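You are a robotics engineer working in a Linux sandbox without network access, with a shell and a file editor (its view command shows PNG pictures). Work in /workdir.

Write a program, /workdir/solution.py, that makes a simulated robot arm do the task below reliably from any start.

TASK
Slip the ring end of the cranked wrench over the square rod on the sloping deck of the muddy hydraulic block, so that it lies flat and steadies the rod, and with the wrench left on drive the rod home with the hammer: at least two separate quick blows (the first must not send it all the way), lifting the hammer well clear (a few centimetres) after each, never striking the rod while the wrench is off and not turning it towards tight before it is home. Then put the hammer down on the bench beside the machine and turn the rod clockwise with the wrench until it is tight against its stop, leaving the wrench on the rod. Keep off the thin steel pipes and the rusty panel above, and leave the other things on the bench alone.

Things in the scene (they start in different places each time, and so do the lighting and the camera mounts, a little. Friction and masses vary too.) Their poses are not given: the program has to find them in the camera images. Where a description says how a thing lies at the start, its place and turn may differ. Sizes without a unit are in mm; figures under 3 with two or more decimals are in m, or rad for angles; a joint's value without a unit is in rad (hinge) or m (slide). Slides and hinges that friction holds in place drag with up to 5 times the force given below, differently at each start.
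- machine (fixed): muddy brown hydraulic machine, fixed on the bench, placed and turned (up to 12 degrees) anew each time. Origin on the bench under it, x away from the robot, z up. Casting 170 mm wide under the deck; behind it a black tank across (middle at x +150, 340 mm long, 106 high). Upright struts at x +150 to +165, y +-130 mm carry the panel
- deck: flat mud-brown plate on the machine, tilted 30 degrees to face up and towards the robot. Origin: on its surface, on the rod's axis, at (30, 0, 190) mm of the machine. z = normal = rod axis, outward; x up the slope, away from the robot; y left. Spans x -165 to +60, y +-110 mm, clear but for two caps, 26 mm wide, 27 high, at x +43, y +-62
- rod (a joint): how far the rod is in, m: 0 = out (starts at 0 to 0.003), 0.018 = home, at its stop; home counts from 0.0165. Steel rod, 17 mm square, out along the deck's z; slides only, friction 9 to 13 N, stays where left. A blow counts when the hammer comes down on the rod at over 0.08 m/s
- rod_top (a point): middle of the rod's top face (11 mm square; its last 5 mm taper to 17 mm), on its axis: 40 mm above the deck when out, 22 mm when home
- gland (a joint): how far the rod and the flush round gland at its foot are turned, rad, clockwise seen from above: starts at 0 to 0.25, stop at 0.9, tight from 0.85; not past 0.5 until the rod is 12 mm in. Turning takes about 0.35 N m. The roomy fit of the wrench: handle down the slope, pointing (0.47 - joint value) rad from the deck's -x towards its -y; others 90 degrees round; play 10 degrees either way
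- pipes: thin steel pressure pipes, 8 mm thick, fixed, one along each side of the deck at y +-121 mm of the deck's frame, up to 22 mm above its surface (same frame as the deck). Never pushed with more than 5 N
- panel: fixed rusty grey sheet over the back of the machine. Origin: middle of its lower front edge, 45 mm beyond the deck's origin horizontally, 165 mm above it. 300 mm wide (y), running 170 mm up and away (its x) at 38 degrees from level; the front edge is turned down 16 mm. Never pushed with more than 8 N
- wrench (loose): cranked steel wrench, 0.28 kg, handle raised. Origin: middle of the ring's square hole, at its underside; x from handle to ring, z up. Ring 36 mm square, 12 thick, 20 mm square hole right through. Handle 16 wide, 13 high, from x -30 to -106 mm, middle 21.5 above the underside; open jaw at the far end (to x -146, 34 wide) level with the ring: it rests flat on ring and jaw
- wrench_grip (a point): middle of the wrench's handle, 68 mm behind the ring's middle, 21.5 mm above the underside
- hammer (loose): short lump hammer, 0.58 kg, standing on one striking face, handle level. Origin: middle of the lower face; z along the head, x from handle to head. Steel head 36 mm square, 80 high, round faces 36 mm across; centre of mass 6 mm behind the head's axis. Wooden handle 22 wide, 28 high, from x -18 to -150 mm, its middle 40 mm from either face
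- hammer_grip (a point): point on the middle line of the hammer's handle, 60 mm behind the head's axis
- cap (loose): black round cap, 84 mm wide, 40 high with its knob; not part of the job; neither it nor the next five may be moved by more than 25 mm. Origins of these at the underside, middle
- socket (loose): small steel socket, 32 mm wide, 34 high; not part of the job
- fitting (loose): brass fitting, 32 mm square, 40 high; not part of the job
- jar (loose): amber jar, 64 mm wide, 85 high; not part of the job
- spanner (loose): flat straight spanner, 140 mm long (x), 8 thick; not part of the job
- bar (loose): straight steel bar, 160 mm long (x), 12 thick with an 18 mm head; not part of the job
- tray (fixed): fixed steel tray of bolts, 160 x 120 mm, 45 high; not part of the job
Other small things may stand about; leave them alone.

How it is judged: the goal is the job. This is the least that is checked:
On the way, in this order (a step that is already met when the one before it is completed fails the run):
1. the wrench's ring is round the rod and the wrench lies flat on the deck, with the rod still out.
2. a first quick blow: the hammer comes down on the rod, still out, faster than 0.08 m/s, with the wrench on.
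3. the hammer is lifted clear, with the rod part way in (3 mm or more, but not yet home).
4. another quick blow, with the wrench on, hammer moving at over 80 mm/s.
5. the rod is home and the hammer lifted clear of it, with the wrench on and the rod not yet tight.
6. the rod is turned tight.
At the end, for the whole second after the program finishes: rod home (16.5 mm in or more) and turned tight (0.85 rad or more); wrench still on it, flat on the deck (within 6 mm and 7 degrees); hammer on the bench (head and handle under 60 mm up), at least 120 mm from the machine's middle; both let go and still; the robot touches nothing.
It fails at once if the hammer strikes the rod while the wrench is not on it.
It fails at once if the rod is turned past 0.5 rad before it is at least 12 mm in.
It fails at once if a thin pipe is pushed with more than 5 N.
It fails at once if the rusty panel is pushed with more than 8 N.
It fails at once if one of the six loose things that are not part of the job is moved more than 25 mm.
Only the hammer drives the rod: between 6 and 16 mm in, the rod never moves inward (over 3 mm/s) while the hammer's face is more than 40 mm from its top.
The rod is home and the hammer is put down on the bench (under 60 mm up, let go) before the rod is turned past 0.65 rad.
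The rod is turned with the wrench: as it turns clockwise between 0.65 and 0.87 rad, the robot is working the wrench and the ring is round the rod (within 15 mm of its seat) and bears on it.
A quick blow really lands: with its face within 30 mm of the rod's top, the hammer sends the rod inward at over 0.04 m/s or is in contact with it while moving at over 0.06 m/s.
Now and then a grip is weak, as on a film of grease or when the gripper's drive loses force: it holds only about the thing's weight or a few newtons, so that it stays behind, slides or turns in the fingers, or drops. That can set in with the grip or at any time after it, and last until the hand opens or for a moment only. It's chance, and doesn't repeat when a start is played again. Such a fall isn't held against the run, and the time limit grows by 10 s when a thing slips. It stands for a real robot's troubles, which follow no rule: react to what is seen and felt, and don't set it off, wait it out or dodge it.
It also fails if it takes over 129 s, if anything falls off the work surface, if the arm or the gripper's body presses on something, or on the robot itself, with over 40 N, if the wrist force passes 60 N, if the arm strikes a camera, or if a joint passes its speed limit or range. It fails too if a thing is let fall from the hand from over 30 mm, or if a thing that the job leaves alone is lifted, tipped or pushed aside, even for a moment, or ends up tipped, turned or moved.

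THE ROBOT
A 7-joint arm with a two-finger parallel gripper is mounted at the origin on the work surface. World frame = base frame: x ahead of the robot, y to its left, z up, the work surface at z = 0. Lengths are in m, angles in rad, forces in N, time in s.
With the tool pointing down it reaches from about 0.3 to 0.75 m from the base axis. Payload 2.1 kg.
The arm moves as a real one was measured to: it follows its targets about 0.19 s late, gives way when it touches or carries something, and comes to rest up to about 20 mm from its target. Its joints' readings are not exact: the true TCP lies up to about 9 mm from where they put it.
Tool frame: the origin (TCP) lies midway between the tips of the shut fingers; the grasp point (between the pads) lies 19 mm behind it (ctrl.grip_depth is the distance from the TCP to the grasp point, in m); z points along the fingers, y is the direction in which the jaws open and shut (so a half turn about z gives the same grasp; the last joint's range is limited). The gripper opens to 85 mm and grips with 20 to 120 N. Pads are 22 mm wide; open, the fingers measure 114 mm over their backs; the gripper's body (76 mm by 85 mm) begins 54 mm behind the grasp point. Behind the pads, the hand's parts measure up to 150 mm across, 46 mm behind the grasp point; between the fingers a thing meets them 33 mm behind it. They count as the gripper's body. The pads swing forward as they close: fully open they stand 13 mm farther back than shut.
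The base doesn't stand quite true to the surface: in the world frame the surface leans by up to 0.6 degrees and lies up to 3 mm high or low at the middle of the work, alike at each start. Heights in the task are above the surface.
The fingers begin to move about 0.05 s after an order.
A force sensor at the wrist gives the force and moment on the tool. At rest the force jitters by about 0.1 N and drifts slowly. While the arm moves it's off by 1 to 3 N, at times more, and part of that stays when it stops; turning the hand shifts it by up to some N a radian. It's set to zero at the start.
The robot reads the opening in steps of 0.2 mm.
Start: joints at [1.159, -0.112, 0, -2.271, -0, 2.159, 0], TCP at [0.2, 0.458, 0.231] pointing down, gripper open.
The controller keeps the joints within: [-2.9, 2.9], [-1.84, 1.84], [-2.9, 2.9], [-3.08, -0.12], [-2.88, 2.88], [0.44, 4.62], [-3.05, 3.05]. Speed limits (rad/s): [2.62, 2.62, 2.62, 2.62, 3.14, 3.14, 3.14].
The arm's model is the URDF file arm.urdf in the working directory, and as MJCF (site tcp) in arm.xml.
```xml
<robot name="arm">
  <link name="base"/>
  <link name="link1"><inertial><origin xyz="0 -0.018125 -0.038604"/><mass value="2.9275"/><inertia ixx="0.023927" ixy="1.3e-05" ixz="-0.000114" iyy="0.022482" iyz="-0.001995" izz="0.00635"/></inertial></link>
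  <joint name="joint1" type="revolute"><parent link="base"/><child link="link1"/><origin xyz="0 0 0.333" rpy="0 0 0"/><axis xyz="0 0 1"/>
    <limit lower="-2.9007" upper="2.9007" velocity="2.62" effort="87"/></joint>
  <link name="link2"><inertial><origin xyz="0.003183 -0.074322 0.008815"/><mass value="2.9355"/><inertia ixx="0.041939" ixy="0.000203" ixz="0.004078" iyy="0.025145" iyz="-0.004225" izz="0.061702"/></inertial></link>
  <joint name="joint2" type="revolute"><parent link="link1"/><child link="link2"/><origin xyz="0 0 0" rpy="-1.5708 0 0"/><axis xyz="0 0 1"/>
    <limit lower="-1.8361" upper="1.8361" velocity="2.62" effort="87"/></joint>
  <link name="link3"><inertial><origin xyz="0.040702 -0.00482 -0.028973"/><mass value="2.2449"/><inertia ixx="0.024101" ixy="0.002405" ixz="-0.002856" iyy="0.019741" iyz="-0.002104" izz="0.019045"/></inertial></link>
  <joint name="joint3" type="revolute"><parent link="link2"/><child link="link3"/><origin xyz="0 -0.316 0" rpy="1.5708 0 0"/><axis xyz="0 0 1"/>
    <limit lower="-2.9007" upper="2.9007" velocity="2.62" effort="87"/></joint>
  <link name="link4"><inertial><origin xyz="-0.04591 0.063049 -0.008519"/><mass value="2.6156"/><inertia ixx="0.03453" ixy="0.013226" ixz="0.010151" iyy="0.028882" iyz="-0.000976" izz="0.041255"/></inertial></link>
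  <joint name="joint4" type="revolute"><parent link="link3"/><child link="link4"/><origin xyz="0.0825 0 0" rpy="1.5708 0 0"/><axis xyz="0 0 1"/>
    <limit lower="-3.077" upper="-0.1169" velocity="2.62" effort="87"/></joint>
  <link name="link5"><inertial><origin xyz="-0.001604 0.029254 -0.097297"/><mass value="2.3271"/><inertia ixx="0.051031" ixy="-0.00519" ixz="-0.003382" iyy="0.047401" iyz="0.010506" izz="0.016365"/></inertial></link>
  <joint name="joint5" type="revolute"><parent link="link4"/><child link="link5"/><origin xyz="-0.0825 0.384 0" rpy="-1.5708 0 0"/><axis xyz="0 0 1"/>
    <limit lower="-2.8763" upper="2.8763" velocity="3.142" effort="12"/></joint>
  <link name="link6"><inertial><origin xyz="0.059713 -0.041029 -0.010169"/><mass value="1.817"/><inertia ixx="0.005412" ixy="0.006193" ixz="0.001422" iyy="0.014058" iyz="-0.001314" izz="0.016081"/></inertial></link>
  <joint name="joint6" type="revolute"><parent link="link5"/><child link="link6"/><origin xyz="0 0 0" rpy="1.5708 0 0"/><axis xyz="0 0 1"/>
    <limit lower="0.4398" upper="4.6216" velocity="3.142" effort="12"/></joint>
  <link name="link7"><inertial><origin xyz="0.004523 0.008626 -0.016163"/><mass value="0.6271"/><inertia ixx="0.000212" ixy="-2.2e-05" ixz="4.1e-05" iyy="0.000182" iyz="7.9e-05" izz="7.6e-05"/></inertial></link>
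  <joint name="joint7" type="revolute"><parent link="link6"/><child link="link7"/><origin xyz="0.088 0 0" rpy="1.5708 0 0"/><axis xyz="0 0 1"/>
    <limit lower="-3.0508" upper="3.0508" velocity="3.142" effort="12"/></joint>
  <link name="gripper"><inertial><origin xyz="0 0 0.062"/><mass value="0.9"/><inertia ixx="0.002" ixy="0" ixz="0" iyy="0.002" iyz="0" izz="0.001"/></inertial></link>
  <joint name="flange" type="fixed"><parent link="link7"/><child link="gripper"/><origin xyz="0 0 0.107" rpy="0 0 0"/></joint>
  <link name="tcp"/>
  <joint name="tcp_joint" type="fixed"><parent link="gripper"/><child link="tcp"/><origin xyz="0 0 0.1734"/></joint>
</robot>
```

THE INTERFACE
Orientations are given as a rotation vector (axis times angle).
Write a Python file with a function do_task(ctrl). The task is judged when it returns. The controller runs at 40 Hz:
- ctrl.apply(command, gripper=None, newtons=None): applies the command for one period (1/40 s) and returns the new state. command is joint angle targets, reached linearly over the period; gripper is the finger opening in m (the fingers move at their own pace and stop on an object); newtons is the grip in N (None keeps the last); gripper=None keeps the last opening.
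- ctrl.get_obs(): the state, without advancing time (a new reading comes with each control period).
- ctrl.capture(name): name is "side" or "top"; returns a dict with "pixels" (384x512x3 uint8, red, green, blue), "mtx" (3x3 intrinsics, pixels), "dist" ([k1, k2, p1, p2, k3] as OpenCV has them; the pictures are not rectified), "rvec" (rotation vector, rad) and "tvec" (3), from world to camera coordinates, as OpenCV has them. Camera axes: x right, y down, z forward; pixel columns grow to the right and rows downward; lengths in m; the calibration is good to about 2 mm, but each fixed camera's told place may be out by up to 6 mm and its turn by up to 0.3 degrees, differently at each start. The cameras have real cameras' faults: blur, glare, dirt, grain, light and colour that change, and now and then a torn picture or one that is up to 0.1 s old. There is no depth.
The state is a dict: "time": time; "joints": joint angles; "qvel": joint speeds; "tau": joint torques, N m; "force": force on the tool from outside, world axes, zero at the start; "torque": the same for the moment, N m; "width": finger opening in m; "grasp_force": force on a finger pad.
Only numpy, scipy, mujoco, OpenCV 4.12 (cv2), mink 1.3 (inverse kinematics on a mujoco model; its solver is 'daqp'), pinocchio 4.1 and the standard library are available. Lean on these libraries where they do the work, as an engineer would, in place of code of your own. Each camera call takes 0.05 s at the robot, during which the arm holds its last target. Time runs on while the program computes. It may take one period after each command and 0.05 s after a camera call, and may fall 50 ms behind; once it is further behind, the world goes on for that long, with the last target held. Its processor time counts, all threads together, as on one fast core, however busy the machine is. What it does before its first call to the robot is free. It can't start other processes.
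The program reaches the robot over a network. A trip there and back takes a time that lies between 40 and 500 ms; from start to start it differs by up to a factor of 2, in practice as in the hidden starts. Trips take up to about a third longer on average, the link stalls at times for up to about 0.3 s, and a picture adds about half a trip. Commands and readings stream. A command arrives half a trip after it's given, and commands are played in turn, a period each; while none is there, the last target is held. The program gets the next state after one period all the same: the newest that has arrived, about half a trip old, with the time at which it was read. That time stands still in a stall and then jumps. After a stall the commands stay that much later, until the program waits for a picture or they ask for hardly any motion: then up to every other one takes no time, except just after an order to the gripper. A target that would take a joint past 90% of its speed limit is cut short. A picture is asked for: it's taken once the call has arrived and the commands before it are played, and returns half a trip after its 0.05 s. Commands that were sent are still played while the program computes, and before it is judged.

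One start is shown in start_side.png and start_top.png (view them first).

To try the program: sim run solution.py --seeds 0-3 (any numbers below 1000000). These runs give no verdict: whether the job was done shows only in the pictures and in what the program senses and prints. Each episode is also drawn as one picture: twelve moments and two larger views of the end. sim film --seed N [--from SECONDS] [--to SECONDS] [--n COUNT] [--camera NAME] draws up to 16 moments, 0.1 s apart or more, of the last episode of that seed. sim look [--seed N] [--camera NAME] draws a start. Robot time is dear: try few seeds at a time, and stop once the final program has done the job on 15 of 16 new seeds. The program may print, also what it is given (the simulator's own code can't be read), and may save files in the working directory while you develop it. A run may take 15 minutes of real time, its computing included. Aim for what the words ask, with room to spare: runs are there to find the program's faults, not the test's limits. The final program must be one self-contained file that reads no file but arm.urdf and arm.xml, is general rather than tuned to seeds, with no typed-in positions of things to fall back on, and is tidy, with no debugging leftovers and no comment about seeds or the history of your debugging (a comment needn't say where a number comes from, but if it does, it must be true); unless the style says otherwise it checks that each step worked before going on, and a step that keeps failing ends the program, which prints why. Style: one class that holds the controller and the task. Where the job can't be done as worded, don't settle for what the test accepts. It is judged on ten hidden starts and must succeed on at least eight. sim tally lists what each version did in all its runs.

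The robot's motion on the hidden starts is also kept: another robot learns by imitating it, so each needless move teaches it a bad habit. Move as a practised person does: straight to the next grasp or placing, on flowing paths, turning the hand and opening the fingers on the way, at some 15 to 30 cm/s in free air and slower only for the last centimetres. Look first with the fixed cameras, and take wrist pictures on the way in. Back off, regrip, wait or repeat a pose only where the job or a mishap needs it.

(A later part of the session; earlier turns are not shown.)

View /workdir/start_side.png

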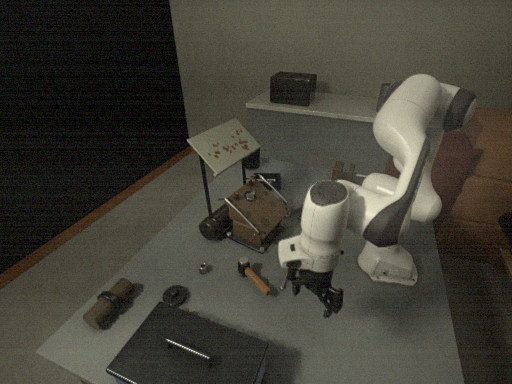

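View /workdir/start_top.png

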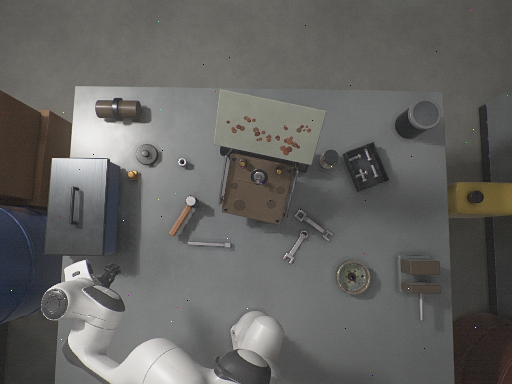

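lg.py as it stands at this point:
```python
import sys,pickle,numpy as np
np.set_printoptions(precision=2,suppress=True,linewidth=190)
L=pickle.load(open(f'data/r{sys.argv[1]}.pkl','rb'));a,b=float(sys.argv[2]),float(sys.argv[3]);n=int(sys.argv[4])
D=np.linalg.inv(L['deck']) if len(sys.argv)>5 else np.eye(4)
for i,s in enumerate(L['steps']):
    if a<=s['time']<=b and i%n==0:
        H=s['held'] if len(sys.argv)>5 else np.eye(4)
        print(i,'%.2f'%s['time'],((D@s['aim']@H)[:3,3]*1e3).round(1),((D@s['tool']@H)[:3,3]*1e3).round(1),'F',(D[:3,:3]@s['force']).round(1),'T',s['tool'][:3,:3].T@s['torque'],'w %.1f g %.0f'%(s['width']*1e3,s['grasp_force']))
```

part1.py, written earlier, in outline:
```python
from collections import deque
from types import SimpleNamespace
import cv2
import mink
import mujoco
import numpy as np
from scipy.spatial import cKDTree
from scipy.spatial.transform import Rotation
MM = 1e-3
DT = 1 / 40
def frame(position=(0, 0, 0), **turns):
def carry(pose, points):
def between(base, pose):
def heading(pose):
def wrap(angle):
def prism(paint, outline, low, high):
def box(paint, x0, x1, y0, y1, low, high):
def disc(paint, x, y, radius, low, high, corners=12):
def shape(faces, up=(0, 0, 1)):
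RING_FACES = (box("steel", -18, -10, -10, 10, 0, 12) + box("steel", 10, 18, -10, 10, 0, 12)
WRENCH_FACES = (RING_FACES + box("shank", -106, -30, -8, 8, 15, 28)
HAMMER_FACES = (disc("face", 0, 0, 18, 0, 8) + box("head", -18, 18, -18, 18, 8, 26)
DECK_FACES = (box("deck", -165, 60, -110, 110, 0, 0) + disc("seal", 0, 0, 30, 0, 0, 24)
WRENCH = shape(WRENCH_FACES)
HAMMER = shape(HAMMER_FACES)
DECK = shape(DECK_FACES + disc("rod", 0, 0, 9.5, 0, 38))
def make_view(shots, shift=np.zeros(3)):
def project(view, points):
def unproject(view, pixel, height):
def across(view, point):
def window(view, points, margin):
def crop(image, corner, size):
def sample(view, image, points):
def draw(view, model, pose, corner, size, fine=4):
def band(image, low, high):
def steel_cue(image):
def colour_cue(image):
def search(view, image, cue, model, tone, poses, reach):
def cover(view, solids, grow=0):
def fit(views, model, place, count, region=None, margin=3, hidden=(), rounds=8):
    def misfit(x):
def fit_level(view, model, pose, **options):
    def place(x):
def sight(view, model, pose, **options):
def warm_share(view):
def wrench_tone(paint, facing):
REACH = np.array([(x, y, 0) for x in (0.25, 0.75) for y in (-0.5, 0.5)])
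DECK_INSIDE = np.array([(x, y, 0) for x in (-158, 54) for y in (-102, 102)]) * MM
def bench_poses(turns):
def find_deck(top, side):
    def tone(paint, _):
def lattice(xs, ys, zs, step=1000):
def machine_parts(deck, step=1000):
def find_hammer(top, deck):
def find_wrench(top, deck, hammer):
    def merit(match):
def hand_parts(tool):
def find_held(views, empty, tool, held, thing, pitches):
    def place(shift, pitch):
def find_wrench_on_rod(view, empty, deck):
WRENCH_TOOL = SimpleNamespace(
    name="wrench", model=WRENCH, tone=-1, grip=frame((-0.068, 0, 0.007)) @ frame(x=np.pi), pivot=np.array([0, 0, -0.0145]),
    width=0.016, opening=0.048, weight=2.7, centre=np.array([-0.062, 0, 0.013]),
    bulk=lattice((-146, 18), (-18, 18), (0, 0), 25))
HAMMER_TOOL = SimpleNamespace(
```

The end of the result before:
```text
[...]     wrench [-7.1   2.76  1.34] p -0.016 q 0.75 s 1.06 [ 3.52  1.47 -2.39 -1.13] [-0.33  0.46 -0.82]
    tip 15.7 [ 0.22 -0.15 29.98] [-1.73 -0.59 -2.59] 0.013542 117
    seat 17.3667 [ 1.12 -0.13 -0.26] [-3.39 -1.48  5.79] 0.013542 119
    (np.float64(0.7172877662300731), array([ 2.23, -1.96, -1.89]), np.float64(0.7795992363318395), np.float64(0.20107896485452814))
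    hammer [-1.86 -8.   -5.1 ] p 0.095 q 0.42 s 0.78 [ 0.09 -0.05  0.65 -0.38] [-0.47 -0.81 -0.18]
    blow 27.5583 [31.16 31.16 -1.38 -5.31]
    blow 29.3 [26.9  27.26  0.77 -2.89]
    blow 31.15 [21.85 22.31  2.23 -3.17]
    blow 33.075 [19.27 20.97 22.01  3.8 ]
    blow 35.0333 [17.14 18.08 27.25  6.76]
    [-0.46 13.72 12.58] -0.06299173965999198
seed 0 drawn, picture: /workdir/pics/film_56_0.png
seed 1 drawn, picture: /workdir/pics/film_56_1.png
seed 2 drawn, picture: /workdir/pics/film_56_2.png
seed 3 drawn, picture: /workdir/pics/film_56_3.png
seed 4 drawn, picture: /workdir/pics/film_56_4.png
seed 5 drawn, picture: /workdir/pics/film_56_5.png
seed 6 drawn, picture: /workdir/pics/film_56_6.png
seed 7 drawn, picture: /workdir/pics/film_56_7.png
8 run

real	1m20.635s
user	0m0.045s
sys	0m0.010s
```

```bash
cd /workdir; cat > slips.py <<'E'
import sys,pickle,numpy as np
for s in sys.argv[1:]:
    L=pickle.load(open(f'data/r{s}.pkl','rb'));prev=None;out=[]
    for st in L['steps']:
        g=st['grasp_force'];k='firm' if g>60 else 'weak' if g>3 else 'empty' if st['width']<.005 else 'open'
        if k!=prev: out.append('%s@%.2f(z%.0f,g%.0f)'%(k,st['time'],st['tool'][2,3]*1e3,g))
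        prev=k
    print(s,' '.join(out))
E
python slips.py 0 1 2 3 4 5 6 7; python lg.py 2 19.6 22 6; python lg.py 3 28.6 30 1 d | tail -42; sim film --seed 2 --from 17.5 --to 21.8 --n 12
```

View /workdir/pics/film_56_2.png

View /workdir/pics/film_56_1.png

View /workdir/pics/film_56_6.png

```text
0 open@2.24(z230,g0) firm@7.38(z6,g118) weak@17.21(z169,g50) open@17.23(z169,g0) weak@20.47(z22,g7) firm@20.50(z22,g117)
1 open@2.33(z230,g0) weak@7.15(z8,g4) firm@7.17(z8,g106) open@16.62(z165,g0) firm@20.48(z20,g115)
2 open@1.63(z230,g0) weak@6.43(z7,g43) firm@6.46(z7,g118) open@14.85(z164,g0) weak@18.66(z41,g11) empty@21.62(z44,g3)
3 open@2.34(z230,g0) weak@7.28(z7,g43) firm@7.30(z7,g118) weak@16.40(z167,g16) open@16.43(z167,g0) weak@19.64(z23,g9) firm@19.67(z23,g101)
4 open@2.45(z230,g0) weak@8.20(z6,g45) firm@8.22(z6,g118) open@8.77(z6,g0) firm@9.46(z5,g114) weak@19.68(z170,g4) open@19.70(z170,g0) weak@23.36(z21,g43) firm@23.38(z21,g113)
5 open@2.11(z230,g0) weak@5.41(z6,g45) firm@5.43(z6,g118) weak@14.09(z173,g46) open@14.12(z173,g0) firm@16.89(z22,g119)
6 open@2.28(z230,g0) firm@5.78(z6,g80) weak@6.03(z6,g59) open@6.43(z6,g0) firm@7.06(z5,g81) open@16.88(z175,g0) weak@20.63(z22,g15) firm@20.66(z23,g82) weak@21.50(z23,g14) open@22.26(z50,g2) empty@22.38(z76,g0)
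7 open@2.52(z230,g0) firm@8.12(z6,g112) weak@18.36(z166,g6) open@18.38(z166,g0) weak@21.20(z22,g39) firm@21.23(z22,g110)
684 19.65 [478.4 250.8  22. ] [497.8 261.5  44. ] F [ 0.5  2.4 12.8] T [-0.23 -0.6   0.  ] w 0.0 g 6
690 19.80 [478.4 250.8  22. ] [497.5 262.1  44. ] F [-4.5  1.9 18.9] T [-0.88  0.48  0.04] w 14.7 g 9
696 19.92 [478.4 250.8  22. ] [495.8 265.   43.8] F [-1.4  8.  10.4] T [-1.21 -1.06 -0.25] w 32.0 g 5
702 20.12 [478.4 250.8  22. ] [490.9 271.8  40. ] F [-1.   5.8 13.9] T [-0.95 -0.62 -0.2 ] w 53.9 g 8
708 20.27 [478.4 250.8  22. ] [494.5 268.6  42.1] F [ 2.7  2.1 14.5] T [ 0.67 -0.88 -0.06] w 35.7 g 7
714 20.42 [478.4 250.8  22. ] [500.3 262.6  43.8] F [ 3.5  0.6 13.4] T [ 0.78 -1.03 -0.04] w 13.3 g 7
720 20.52 [478.4 250.8  22. ] [501.4 260.4  43.7] F [ 1.1  0.4 12.8] T [ 0.46 -0.47 -0.01] w 0.2 g 7
726 20.65 [478.4 250.8  22. ] [501.3 260.3  43.5] F [ 0.8  0.5 13.3] T [ 0.3  -0.39 -0.01] w 0.0 g 6
732 21.32 [477.8 252.1  25. ] [501.4 260.3  43.5] F [ 0.9  0.3 13.4] T [ 0.33 -0.37 -0.01] w 0.0 g 6
738 21.46 [474.5 259.1  41.4] [501.4 260.3  43.6] F [ 0.9  0.3 13.3] T [ 0.33 -0.37 -0.01] w 0.0 g 6
744 21.64 [468.2 272.6  73. ] [501.2 260.3  44.2] F [2.  0.7 2.6] T [ 0.42 -0.67 -0.02] w 0.0 g 2
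902 28.94 [ 2.   0.  35.1] [ 5.  -0.1 70.2] F [-3.6 -0.7 -4. ] T [ 0.24 -1.55 -0.  ] w 20.6 g 115
903 28.97 [ 2.   0.  30.2] [ 5.  -0.1 73.1] F [-2.9 -0.4 -4.4] T [ 0.23 -1.55 -0.  ] w 20.6 g 115
904 29.00 [ 2.  -0.  26.2] [ 5.1 -0.1 75.6] F [-2.3 -0.4 -3.7] T [ 0.24 -1.55 -0.  ] w 20.6 g 115
905 29.02 [ 2.  -0.  23.4] [ 5.  -0.1 78.1] F [-2.4  0.1 -3.6] T [ 0.24 -1.55 -0.01] w 20.6 g 115
906 29.05 [ 2.   0.  21.8] [ 4.9 -0.1 79.4] F [-2.7 -0.1 -3.7] T [ 0.24 -1.55  0.  ] w 20.6 g 115
907 29.07 [ 2.  -0.  21.1] [ 4.8 -0.1 80.3] F [-3.  -0.3 -4.1] T [ 0.24 -1.56  0.  ] w 20.6 g 115
908 29.10 [ 2. -0. 21.] [ 4.6 -0.  80.7] F [-2.5 -0.1 -4.4] T [ 0.24 -1.57 -0.  ] w 20.6 g 115
909 29.12 [ 2. -0. 21.] [ 4.4 -0.1 80.8] F [-2.6 -0.3 -4.9] T [ 0.25 -1.56 -0.  ] w 20.6 g 115
910 29.15 [ 2. -0. 21.] [ 4.2 -0.1 80.7] F [-3.2 -0.1 -5.2] T [ 0.24 -1.63  0.  ] w 20.6 g 115
911 29.16 [ 2. -0. 21.] [ 3.9 -0.1 80.6] F [-3.  -0.1 -5.1] T [ 0.23 -1.61  0.  ] w 20.6 g 115
912 29.18 [ 2. -0. 21.] [ 3.7 -0.1 80.5] F [-3.3 -0.1 -4.7] T [ 0.24 -1.63 -0.01] w 20.6 g 115
913 29.21 [ 2. -0. 21.] [ 3.4 -0.1 80.3] F [-3.3 -0.4 -2.7] T [ 0.21 -1.53  0.01] w 20.6 g 115
914 29.23 [ 2. -0. 21.] [ 2.9 -0.1 79.8] F [-2.6 -0.7 -1.5] T [ 0.14 -1.54  0.  ] w 20.6 g 115
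915 29.26 [ 2. -0. 21.] [ 2.2 -0.1 78.6] F [-2.4 -0.1 -0.6] T [ 0.22 -1.65  0.01] w 20.6 g 115
916 29.28 [ 2. -0. 21.] [ 1.5  0.1 76.5] F [-1.8 -0.2 -0.2] T [ 0.26 -1.53 -0.  ] w 20.6 g 115
917 29.31 [ 2. -0. 21.] [ 1.2  0.4 73.3] F [-1.2  0.5 -0.3] T [ 0.25 -1.43 -0.  ] w 20.6 g 115
918 29.36 [ 2. -0. 21.] [ 1.   0.6 69.2] F [-2.  -1.  -2.1] T [ 0.29 -1.62 -0.01] w 20.6 g 115
919 29.38 [ 2. -0. 21.] [-0.4  0.9 58.3] F [-2.3  0.5 -2.1] T [ 0.26 -1.65 -0.01] w 20.6 g 115
920 29.41 [ 2. -0. 21.] [-1.   0.9 52.1] F [-2.4 -0.3 -3.6] T [ 0.26 -1.65  0.  ] w 20.6 g 115
921 29.43 [ 2. -0. 21.] [-1.4  0.9 45.7] F [-2.   0.4 -4.8] T [ 0.26 -1.65 -0.01] w 20.6 g 115
922 29.46 [ 2. -0. 21.] [-1.5  0.9 39.3] F [-3.   0.6 -5.6] T [ 0.26 -1.64  0.  ] w 20.6 g 115
923 29.48 [ 2. -0. 21.] [-1.4  0.7 33.1] F [-7.1  0.2  5.6] T [ 0.21 -1.9  -0.  ] w 20.6 g 117
924 29.51 [ 2. -0. 21.] [-1.1  0.7 27.6] F [-6.4 -1.1  2.8] T [ 0.27 -1.72  0.  ] w 20.6 g 116
925 29.53 [ 2. -0. 21.] [ 0.3  0.8 23.6] F [-14.   -2.   27.7] T [ 0.1  -2.58  0.03] w 20.6 g 120
926 29.56 [ 2. -0. 21.] [ 2.2  1.1 21.6] F [-6.8  0.4 12.3] T [ 0.37 -1.63 -0.02] w 20.6 g 117
927 29.58 [ 2. -0. 21.] [ 5.3  1.4 22.3] F [-1.1  0.9 -5.7] T [ 0.27 -1.17  0.  ] w 20.6 g 114
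928 29.61 [ 2. -0. 21.] [ 7.8  1.7 24. ] F [-2.   0.5 -5.4] T [ 0.23 -1.44  0.  ] w 20.6 g 115
929 29.63 [ 2. -0. 21.] [ 9.3  1.7 25.4] F [-3.3  0.1 -5.1] T [ 0.25 -1.67  0.  ] w 20.6 g 115
930 29.66 [ 2. -0. 21.] [10.4  1.7 26.7] F [-1.8 -0.3 -3.2] T [ 0.23 -1.26  0.  ] w 20.6 g 115
931 29.68 [ 2. -0. 21.] [11.2  1.8 27.6] F [-1.7  0.  -3.3] T [ 0.22 -1.43  0.01] w 20.6 g 115
932 29.68 [ 2. -0. 21.] [11.7  1.7 28. ] F [-1.7  0.  -3.3] T [ 0.22 -1.43  0.01] w 20.6 g 115
933 29.73 [ 2. -0. 21.] [11.7  1.7 28. ] F [-2.6  0.2 -4.7] T [ 0.23 -1.62  0.  ] w 20.6 g 115
934 29.76 [ 2. -0. 21.] [11.3  1.5 27.4] F [-2.3 -0.1 -5.2] T [ 0.24 -1.58  0.01] w 20.6 g 115
935 29.78 [ 2. -0. 21.] [10.7  1.4 26.8] F [-3.   0.1 -5.6] T [ 0.24 -1.63  0.01] w 20.6 g 115
936 29.81 [ 2. -0. 21.] [10.1  1.2 26. ] F [-3.2 -0.2 -5.3] T [ 0.24 -1.6   0.01] w 20.6 g 115
937 29.83 [ 2. -0. 21.] [ 9.4  1.1 25.2] F [-2.8 -0.2 -5.7] T [ 0.24 -1.64  0.  ] w 20.6 g 115
938 29.86 [ 2.  0. 21.] [ 8.7  1.  24.4] F [-3.5 -0.9  0.1] T [ 0.11 -1.37  0.03] w 20.6 g 116
939 29.88 [ 2.   0.  21.2] [ 8.   0.8 23.5] F [-4.2 -0.5  3.8] T [ 0.25 -1.57  0.  ] w 20.6 g 116
940 29.91 [ 2.   0.  21.6] [ 7.8  0.8 23.3] F [-3.3 -0.4  2.4] T [ 0.31 -1.66 -0.01] w 20.6 g 116
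941 29.93 [ 2.   0.  22.4] [ 7.9  0.7 23.3] F [-3.4 -0.1  1.2] T [ 0.32 -1.65  0.  ] w 20.6 g 116
942 29.96 [ 2.   0.  23.6] [ 8.1  0.8 23.5] F [-3.7 -0.1  1. ] T [ 0.32 -1.65 -0.01] w 20.6 g 116
943 29.98 [ 2.   0.  25.2] [ 8.1  0.8 23.5] F [-3.8 -0.1  0.9] T [ 0.29 -1.66 -0.  ] w 20.6 g 116
picture: /workdir/pics/part_0_2.png
```

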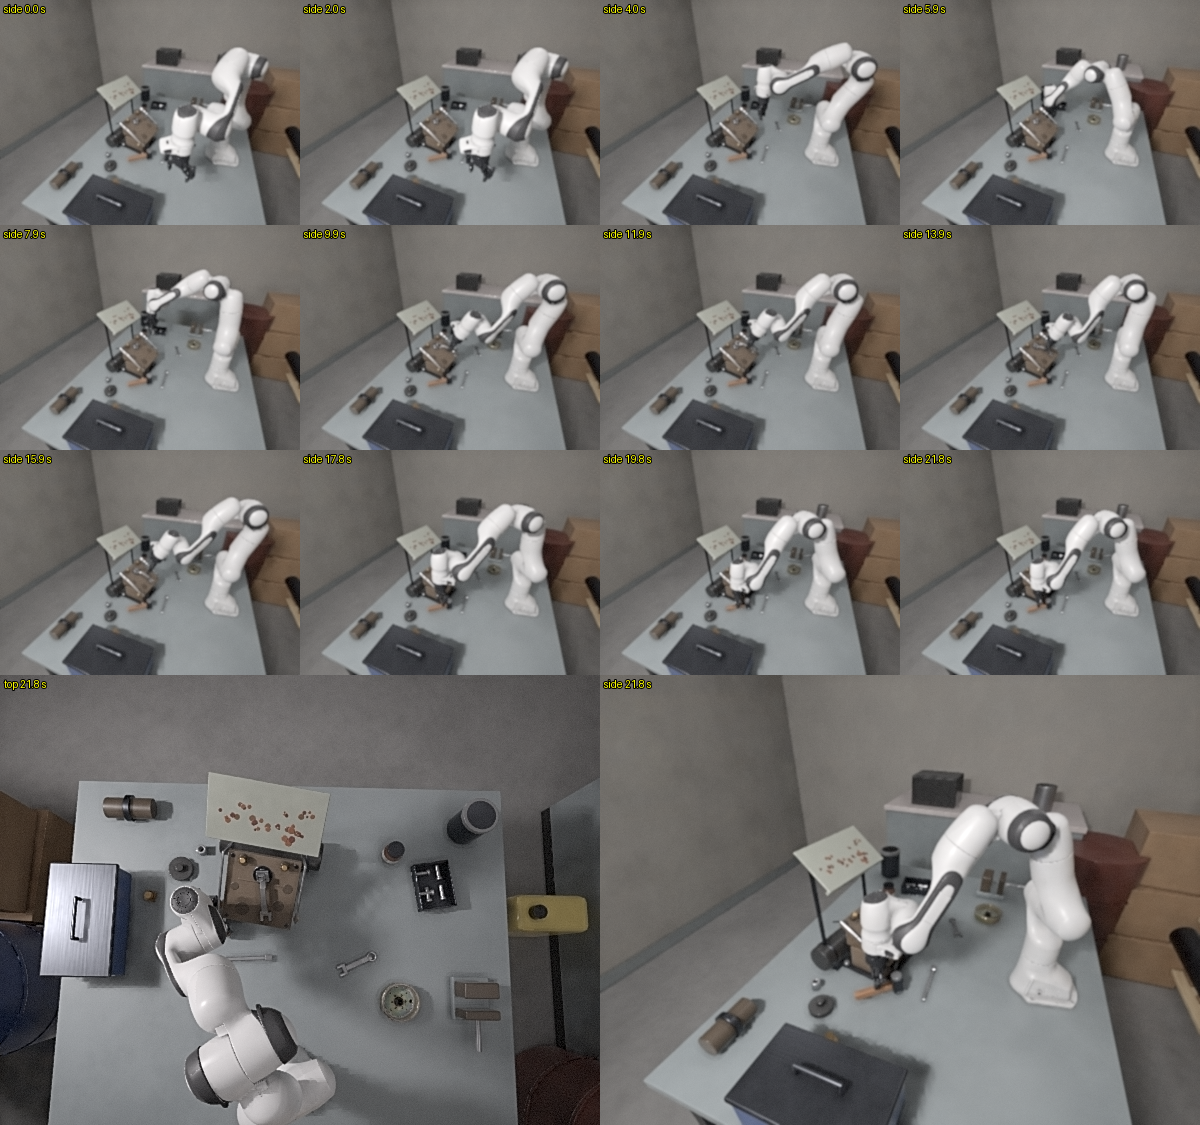

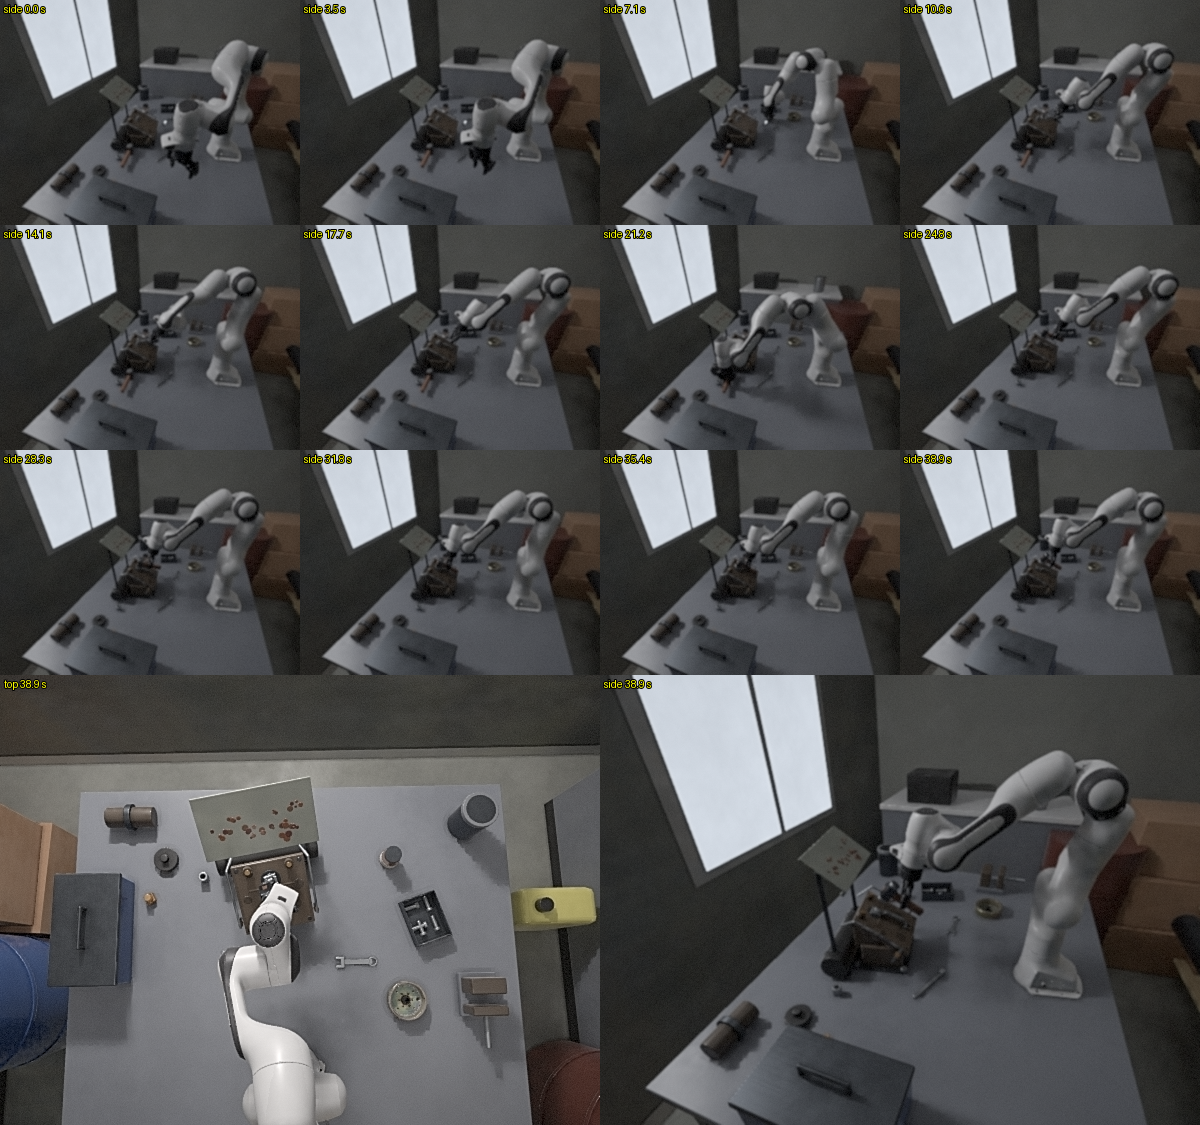

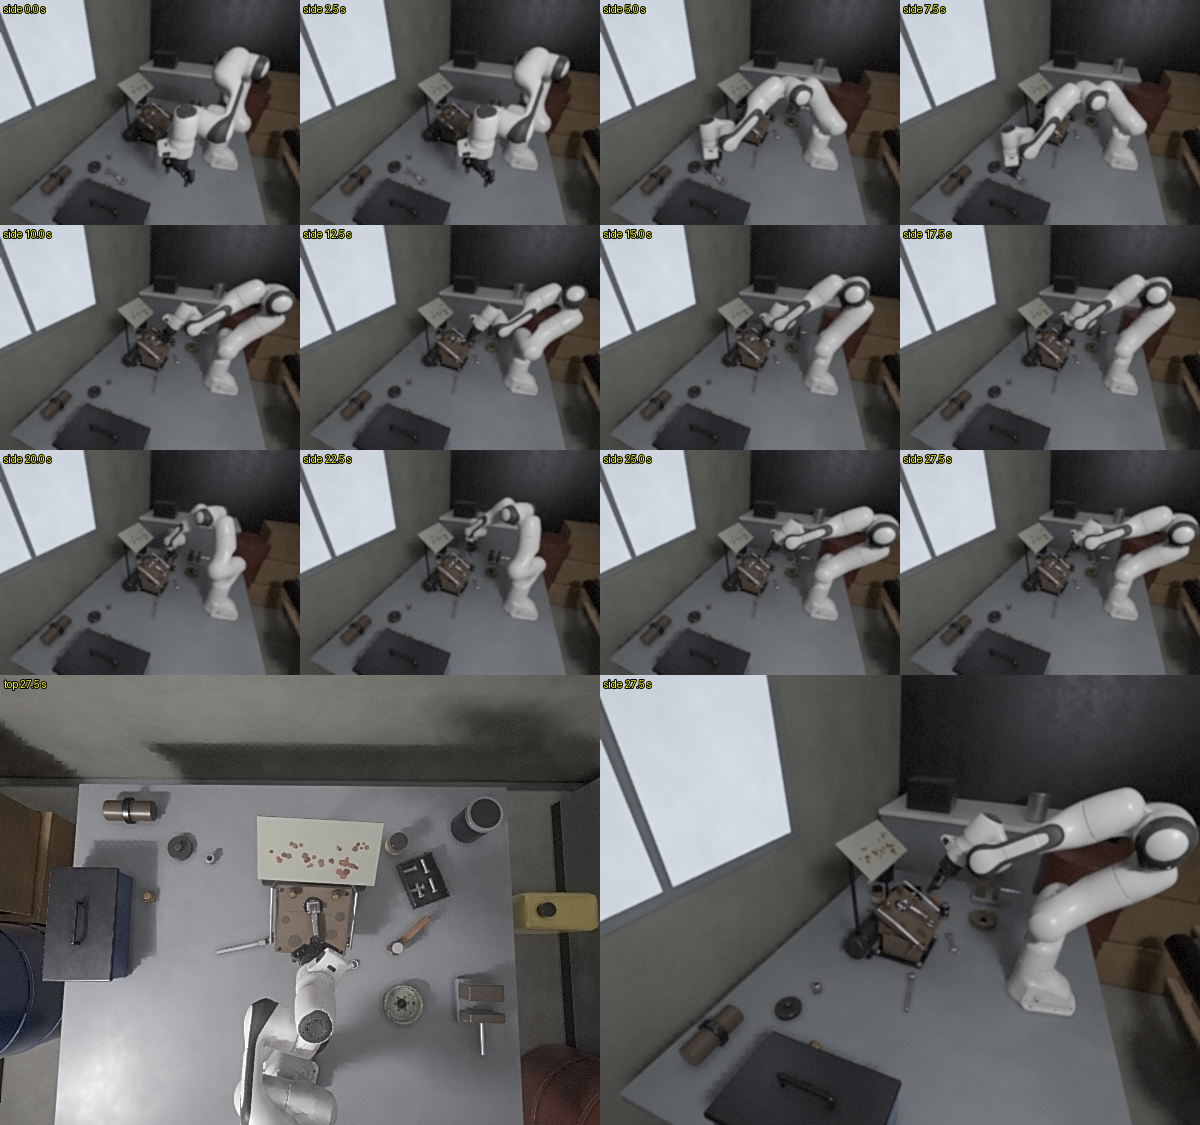

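```bash
cd /workdir; mkdir -p data/A; cp data/r?.pkl data/A/; cat > t4.py <<'E'
from part1 import *
import pickle,sys
rows=[]
for s in sys.argv[1:]:
    L=pickle.load(open(f'data/r{s}.pkl','rb'));row=[]
    for _,i,n in [x for x in L['notes'] if x[0]=='hover'][:2]:
        for name in ('top','side'):
            sh=[x[2] for x in L['shots'] if x[1]==i and x[0]==name][:1]
            v=make_view(sh,L['shifts'][name]);c=project(v,carry(n['tool'],(.02,0,-.03)))[0].astype(int)-(32,28)
            im=crop(v.rgb,c,(64,56))[...,::-1];im=cv2.resize(im*110/im.mean(),None,fx=7,fy=7,interpolation=cv2.INTER_CUBIC).clip(0,255).astype(np.uint8)
            for p in project(v,carry(n['tool'],lattice((-11,11),(-22,-22),(-37,0)))): cv2.circle(im,np.int32((p-c+.5)*7),2,(0,0,255),-1)
            row.append(im)
    rows.append(np.hstack(row))
cv2.imwrite('a.png',np.vstack(rows))
E
python t4.py 0 1 3 4 7
```

View /workdir/a.png

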